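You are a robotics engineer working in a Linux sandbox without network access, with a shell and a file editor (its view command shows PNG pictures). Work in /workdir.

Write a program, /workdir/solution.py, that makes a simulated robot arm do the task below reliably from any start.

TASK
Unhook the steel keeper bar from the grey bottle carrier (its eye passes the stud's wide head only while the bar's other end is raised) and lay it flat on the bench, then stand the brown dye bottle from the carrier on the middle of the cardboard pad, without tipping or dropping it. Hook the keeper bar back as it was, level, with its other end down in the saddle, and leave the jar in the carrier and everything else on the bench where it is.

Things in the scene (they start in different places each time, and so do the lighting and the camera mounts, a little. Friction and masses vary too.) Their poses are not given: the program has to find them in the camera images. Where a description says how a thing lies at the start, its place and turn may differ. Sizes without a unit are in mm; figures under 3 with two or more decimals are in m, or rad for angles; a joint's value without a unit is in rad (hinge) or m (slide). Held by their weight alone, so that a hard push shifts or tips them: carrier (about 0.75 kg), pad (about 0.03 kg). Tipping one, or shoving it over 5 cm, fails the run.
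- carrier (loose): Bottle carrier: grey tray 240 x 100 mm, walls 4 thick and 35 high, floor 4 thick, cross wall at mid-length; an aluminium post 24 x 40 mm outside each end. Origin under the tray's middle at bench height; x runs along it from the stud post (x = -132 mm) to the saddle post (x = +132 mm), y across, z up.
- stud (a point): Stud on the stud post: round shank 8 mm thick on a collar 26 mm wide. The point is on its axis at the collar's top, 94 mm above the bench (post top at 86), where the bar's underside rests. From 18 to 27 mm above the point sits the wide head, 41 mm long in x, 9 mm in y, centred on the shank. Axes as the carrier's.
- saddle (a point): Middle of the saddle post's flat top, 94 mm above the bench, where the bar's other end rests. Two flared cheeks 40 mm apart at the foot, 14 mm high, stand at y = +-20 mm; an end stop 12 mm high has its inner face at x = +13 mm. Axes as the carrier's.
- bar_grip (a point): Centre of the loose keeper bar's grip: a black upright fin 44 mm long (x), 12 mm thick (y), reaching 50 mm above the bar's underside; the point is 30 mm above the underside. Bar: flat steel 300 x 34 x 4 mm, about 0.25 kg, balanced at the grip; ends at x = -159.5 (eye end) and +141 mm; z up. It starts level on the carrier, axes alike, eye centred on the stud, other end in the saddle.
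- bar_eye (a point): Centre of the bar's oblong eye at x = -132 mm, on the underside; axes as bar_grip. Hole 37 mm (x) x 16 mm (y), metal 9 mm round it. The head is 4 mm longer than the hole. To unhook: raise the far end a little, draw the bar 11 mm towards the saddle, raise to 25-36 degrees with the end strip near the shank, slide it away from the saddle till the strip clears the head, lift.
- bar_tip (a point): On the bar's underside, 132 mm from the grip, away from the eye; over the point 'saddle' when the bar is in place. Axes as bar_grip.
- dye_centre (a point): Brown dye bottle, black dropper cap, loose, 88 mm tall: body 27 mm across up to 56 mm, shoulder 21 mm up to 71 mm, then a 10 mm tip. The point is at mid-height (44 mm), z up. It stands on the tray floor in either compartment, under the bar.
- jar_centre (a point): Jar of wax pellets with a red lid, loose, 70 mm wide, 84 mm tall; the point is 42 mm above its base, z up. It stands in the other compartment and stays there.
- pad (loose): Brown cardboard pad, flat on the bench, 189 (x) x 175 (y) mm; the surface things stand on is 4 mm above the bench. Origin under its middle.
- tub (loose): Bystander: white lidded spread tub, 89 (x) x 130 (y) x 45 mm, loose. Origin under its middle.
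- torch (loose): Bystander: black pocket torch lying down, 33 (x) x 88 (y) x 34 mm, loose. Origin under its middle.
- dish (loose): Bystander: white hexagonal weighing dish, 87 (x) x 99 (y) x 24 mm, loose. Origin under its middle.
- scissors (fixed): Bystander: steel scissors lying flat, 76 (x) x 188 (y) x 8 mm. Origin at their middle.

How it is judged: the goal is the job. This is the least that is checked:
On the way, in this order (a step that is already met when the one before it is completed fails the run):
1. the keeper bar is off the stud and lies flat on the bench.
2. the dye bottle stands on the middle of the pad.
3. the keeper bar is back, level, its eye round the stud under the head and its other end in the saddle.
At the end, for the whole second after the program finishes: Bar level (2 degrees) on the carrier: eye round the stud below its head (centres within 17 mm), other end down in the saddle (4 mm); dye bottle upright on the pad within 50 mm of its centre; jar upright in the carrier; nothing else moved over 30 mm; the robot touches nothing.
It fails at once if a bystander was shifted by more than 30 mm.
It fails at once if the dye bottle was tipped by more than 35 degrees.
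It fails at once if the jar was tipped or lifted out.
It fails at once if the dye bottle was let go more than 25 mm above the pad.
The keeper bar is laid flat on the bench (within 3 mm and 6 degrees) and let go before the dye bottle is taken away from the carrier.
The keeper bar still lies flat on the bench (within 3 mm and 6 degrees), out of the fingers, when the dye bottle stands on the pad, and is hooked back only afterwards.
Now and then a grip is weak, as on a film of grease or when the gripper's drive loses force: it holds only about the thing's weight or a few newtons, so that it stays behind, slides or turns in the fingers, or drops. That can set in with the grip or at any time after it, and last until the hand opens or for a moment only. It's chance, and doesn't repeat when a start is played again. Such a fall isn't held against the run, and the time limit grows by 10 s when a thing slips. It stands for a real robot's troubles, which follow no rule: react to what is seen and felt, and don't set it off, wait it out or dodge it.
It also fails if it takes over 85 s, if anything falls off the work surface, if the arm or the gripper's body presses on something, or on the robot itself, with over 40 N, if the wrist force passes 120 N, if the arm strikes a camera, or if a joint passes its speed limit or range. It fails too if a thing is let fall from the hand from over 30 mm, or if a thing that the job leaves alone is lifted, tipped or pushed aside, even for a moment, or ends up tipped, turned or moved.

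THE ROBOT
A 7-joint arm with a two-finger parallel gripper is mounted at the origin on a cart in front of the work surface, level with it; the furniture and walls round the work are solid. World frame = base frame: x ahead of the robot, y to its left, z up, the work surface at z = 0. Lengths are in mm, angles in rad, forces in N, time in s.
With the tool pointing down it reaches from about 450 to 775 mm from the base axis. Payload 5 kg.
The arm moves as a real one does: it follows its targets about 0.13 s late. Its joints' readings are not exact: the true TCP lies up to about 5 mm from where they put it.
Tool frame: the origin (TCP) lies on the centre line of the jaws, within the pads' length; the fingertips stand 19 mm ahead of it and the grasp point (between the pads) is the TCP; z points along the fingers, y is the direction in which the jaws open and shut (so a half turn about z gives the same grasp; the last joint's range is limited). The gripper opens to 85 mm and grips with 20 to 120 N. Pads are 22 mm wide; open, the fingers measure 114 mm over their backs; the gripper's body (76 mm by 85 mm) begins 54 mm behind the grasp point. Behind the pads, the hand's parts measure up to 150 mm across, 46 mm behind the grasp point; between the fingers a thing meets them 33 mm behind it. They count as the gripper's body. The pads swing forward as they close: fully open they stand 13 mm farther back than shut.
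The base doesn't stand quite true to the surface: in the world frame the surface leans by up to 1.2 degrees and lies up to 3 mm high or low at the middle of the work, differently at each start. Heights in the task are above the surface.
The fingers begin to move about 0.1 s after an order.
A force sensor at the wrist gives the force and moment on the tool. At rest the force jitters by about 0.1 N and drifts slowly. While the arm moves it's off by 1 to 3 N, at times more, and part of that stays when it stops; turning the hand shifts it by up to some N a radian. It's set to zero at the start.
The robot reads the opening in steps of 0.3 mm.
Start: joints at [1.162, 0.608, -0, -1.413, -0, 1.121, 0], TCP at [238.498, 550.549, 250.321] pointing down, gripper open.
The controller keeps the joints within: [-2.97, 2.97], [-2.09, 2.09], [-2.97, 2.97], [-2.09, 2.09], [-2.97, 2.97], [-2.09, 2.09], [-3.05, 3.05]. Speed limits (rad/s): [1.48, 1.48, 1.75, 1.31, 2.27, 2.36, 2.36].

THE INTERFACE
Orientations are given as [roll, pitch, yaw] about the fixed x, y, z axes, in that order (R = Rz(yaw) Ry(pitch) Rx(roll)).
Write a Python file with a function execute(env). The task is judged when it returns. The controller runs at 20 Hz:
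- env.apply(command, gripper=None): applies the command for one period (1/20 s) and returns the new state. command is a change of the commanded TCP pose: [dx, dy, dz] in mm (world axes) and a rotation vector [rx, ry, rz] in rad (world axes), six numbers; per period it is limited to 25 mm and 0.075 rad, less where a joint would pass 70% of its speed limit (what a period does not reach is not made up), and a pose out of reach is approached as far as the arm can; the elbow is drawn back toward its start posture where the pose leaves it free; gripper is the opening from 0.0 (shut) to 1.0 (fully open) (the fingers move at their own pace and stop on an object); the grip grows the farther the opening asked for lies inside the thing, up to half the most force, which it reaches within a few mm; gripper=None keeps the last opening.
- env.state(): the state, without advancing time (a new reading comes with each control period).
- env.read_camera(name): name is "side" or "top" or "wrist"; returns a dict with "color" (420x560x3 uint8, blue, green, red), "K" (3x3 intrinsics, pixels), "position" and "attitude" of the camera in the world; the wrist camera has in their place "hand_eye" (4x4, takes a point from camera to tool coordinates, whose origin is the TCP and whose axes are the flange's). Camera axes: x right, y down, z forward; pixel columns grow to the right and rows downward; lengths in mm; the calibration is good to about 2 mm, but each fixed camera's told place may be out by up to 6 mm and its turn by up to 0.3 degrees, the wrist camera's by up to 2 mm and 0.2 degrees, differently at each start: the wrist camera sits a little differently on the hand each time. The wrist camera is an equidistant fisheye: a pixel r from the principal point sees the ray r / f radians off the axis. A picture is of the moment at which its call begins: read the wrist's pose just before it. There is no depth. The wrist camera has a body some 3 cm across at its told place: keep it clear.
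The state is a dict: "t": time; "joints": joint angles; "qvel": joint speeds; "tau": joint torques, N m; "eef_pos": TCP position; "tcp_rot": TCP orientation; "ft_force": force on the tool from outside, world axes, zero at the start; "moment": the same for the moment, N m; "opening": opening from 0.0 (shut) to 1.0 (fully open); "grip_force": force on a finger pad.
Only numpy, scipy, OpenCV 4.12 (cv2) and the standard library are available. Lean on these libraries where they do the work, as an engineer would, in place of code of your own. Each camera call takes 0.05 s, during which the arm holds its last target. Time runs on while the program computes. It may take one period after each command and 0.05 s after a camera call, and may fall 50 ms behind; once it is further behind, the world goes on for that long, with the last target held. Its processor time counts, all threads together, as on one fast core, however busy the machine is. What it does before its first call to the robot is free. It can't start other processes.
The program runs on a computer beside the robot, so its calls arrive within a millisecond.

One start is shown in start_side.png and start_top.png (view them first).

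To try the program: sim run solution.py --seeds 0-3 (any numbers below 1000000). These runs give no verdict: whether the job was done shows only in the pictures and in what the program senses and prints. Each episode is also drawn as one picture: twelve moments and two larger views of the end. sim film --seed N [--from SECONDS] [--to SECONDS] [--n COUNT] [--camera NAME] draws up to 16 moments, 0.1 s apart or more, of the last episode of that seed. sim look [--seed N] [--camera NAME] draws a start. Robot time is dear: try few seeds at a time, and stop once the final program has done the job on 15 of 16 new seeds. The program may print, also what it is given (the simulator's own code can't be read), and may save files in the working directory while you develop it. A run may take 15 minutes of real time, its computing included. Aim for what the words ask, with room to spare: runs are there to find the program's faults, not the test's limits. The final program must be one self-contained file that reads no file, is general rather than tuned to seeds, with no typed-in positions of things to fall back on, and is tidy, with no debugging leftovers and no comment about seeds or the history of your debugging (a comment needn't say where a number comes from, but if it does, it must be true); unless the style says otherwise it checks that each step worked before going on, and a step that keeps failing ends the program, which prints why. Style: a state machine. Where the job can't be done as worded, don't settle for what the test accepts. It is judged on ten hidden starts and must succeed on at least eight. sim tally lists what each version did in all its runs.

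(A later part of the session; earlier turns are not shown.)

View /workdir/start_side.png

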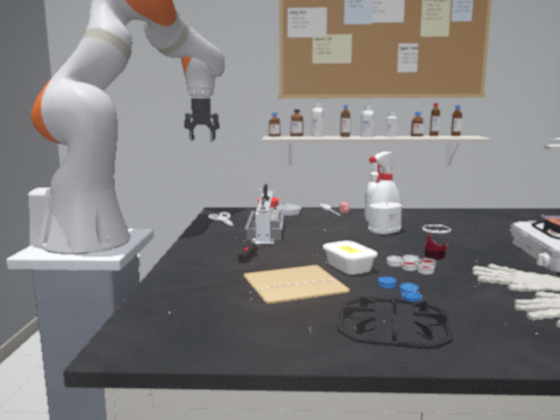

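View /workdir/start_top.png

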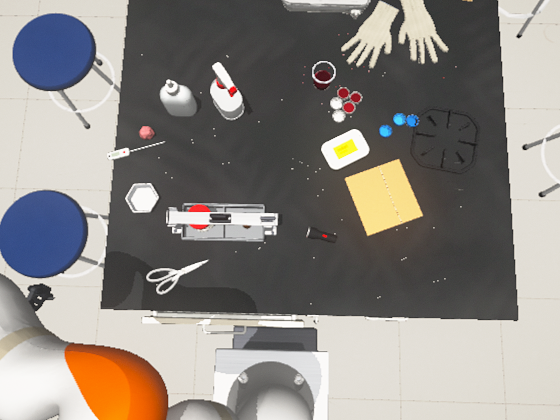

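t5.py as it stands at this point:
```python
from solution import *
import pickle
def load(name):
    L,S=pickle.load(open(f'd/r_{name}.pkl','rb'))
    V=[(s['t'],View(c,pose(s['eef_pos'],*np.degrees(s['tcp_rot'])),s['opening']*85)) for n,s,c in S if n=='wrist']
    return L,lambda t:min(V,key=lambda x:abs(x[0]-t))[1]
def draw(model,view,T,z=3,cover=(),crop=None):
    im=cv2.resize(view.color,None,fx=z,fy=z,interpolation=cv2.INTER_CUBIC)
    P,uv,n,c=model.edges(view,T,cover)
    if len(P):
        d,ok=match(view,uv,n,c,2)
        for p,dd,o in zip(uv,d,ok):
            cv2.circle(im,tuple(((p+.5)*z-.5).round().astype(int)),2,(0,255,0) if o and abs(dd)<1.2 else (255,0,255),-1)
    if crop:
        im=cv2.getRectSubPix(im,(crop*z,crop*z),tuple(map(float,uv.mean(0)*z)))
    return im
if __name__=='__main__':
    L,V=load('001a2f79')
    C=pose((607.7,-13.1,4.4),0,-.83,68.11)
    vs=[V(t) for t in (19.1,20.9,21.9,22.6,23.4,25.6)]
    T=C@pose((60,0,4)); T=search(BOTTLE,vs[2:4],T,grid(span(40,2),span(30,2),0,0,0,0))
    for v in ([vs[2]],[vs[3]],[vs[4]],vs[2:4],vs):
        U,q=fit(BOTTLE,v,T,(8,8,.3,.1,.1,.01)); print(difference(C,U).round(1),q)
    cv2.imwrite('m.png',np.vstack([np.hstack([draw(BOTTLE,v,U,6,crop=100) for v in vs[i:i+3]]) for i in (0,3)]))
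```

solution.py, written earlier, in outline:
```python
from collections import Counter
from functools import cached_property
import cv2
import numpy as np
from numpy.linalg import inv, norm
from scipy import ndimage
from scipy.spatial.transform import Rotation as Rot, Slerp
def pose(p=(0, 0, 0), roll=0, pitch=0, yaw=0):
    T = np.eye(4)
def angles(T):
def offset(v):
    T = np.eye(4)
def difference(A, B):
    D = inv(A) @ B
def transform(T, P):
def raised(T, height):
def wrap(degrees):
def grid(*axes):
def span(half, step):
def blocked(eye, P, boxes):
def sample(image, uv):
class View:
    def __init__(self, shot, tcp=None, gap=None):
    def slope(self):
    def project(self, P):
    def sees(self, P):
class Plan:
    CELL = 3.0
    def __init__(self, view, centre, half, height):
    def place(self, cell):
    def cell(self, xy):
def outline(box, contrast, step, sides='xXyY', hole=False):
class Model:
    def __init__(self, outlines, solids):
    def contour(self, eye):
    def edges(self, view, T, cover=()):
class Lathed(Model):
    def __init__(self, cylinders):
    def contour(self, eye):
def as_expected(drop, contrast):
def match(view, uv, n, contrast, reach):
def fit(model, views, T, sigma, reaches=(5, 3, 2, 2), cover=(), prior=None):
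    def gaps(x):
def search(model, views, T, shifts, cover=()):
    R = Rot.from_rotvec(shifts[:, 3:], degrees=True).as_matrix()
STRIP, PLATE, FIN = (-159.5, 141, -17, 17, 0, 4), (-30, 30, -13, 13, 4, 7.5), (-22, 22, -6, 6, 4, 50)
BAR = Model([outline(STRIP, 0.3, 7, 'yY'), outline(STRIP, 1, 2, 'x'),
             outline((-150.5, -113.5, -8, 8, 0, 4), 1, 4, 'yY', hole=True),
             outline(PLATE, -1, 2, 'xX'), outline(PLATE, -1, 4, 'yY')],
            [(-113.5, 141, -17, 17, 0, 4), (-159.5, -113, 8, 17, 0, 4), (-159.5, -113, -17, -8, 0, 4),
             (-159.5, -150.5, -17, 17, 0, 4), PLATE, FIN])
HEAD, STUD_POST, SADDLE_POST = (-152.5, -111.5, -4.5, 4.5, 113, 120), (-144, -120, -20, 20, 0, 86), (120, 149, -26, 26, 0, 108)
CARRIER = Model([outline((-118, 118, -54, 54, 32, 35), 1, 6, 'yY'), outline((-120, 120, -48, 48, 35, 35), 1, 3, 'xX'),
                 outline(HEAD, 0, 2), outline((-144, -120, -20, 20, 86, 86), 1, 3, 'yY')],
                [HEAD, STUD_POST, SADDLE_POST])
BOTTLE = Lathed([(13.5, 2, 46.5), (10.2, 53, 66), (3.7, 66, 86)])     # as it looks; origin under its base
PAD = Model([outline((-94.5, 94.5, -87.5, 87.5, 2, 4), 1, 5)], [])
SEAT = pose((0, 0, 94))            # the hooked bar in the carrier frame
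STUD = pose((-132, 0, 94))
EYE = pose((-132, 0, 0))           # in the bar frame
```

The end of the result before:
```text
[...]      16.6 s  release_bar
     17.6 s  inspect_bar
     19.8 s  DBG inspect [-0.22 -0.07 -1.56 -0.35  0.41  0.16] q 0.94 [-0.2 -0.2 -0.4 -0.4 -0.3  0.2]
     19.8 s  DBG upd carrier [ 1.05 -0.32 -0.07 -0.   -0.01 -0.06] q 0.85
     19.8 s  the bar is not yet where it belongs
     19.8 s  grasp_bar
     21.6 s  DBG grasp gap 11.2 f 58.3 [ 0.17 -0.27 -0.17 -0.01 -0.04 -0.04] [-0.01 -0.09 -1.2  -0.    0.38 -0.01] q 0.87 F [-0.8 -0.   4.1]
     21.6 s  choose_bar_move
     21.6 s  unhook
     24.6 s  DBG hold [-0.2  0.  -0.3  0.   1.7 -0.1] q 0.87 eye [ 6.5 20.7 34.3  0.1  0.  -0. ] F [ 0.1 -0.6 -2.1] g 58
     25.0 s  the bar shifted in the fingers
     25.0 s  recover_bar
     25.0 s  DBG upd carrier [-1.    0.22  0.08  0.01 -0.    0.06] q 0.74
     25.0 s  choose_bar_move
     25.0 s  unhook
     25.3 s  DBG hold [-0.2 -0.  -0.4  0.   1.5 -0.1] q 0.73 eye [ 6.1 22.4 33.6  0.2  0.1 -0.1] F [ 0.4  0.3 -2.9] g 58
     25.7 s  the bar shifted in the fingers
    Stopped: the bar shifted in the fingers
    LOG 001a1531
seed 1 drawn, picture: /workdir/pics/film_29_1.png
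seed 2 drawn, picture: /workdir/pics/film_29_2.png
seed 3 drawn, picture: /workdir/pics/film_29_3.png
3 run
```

```bash
cd /workdir; cat > t7.py <<'E'
from t5 import *
L,V=load('001a1531')
C=pose((524.9,-23,-1.3),-1.43,-.35,93.98)
v0=V(7.1); T,q=fit(BAR,[v0],C@SEAT,(0.5, 3, 0.3, 1, 0.1, 2),cover=[(CARRIER,C)]); H=inv(v0.tcp)@T
ims=[draw(BAR,V(t),V(t).tcp@H,4,[(CARRIER,C)])[:1250,800:1230] for t in (7.1,9.8,10.1,10.4)]
cv2.imwrite('m.png',np.hstack(ims))
L,V=load('001a889d')
cv2.imwrite('m2.png',np.hstack([cv2.resize(V(t).color[100:420,130:410],None,fx=3,fy=3,interpolation=cv2.INTER_CUBIC) for t in (21.3,23.3)]))
for c,g,s in L:
    if 22.4<s['t']<23.6: print(round(s['t'],2),s['eef_pos'].round(2),s['ft_force'].round(1),round(s['opening']*85,1),round(s['grip_force'],1))
E
python3 t7.py
```

View /workdir/m.png

View /workdir/m2.png

```text
22.43 [545.82  41.75  94.75] [-0.8 -0.5 -0.1] 46.1 0.0
22.48 [545.82  41.76  89.32] [-0.7  0.   0.2] 46.1 0.0
22.52 [545.81  41.76  83.91] [-0.3  0.1 -0.3] 46.1 0.0
22.57 [545.78  41.76  78.76] [-0.1 -0.9 -0.4] 46.1 0.0
22.62 [545.76  41.76  74.21] [-0.4 -0.4  0.2] 46.1 0.0
22.68 [545.73  41.75  70.37] [-0.4 -0.4 -0.9] 46.1 0.0
22.73 [545.68  41.76  67.34] [-0.7  0.  -0.4] 46.1 0.0
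22.77 [545.67  41.77  65.21] [-0.7 -0.2 -0.5] 46.1 0.0
22.82 [545.67  41.77  63.95] [-0.3  0.2 -0.5] 46.1 0.0
22.88 [545.68  41.77  63.33] [-0.6  0.3 -0.3] 46.1 0.0
22.93 [545.7   41.76  63.04] [-0.5  0.1 -0. ] 46.1 0.0
22.98 [545.73  41.77  62.92] [-0.4  0.1  0.4] 46.1 0.0
23.02 [545.74  41.76  62.85] [-0.5  0.3  0.3] 46.1 0.0
23.07 [545.75  41.76  62.84] [-0.5  0.2  0.1] 40.2 0.0
23.12 [545.75  41.77  62.82] [-0.7  0.2  0.6] 32.8 0.0
23.18 [545.75  41.77  62.82] [-2.3 -0.2 10.5] 25.4 22.6
23.23 [545.85  41.82  63.03] [-2.8 -0.1 11.1] 23.9 58.3
23.27 [545.85  41.82  63.04] [-2.9 -0.3 10.6] 23.9 58.3
23.32 [545.84  41.81  63.04] [-2.7 -0.3 10.6] 23.9 58.3
23.43 [545.84  41.8   63.04] [-2.8 -0.3 10.7] 23.9 58.3
23.48 [545.84  41.81  63.04] [-2.9 -0.2 10.7] 23.9 58.3
23.52 [545.81  41.78  62.91] [-1.   0.   0.4] 29.9 0.0
23.57 [545.76  41.76  62.83] [-0.6  0.1  0.5] 37.2 0.0
```

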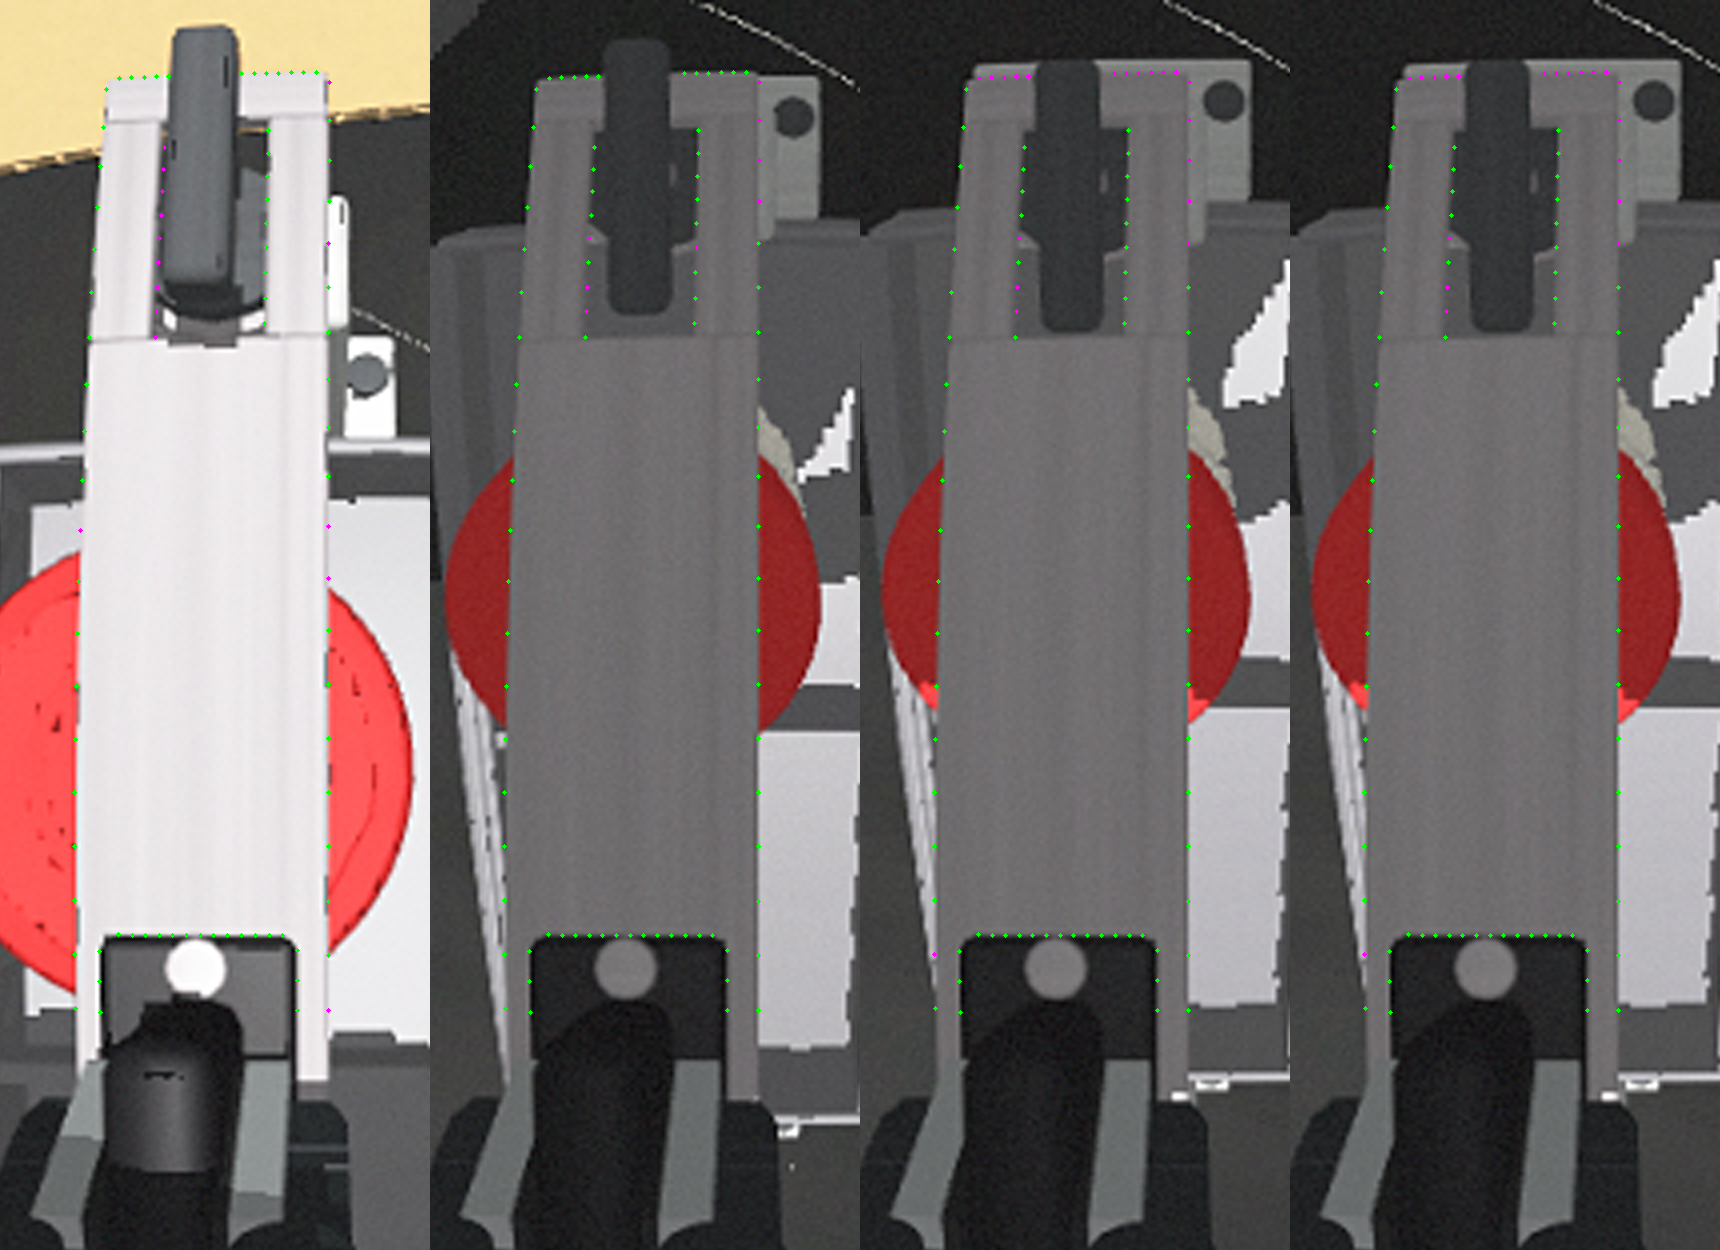

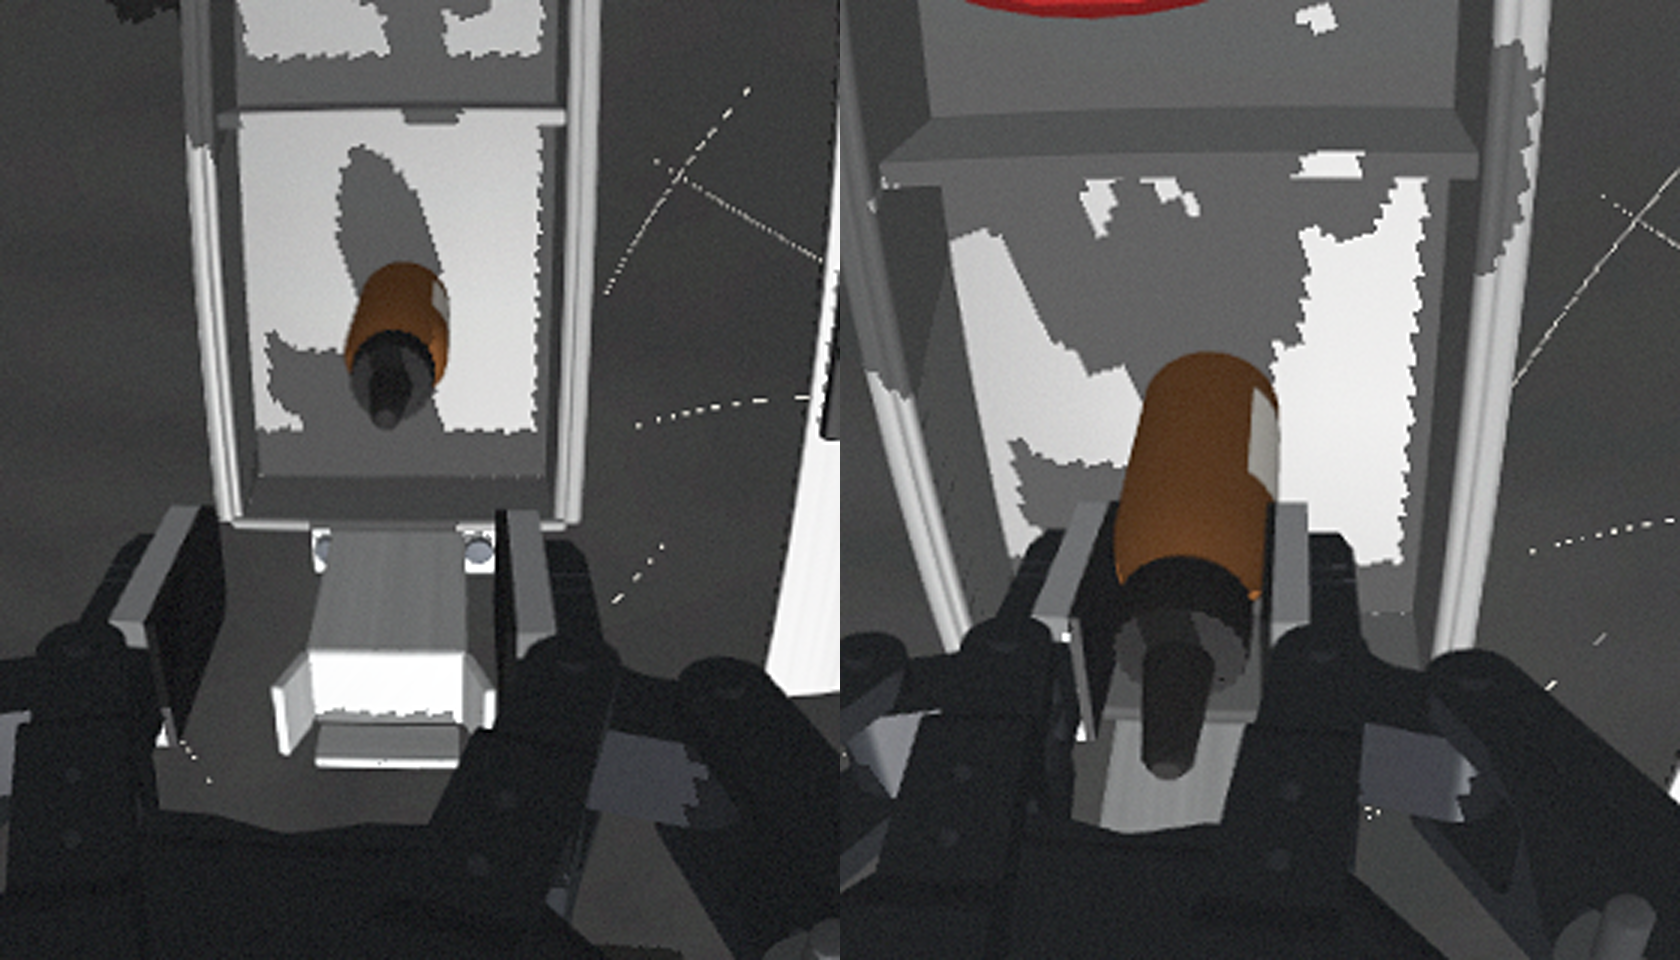

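```bash
cd /workdir; cat > t7.py <<'E'
from t5 import *
import solution as S
ims=[]
for name,C,tg in (('001a1531',pose((524.9,-23,-1.3),-1.43,-.35,93.98),7.1),('001a5eda',pose((569.5,29.8,.6),.76,-.38,110.87),6.8),('001a889d',pose((528.7,-13.3,-.6),.14,-1.12,71.41),7.0)):
    L,V=load(name)
    v0=V(tg); T,q=fit(BAR,[v0],C@SEAT,(0.5, 3, 0.3, 1, 0.1, 2),cover=[(CARRIER,C)]); H=inv(v0.tcp)@T
    for t,U in ((3.6,C@SEAT),(4.7,C@SEAT),(tg,T),(9.8,V(9.8).tcp@H)):
        v=V(t); c=v.project(transform(U,(22,0,50))); im=cv2.getRectSubPix(v.color,(56,70),tuple(map(float,c))); im=cv2.resize(im,None,fx=8,fy=8,interpolation=cv2.INTER_CUBIC); im=(255*(im/255)**.6).astype(np.uint8)
        P=transform(U,grid(22,span(6,1.5),50)); ok=v.sees(P)
        for p,o in zip(v.project(P),ok): cv2.circle(im,tuple(((p-c+(28,35))*8).round().astype(int)),2,(0,255,0) if o else (0,0,255),-1)
        ims.append(im)
cv2.imwrite('m.png',np.vstack([np.hstack(ims[i:i+4]) for i in (0,4,8)]))
E
python3 t7.py
```

View /workdir/m.png

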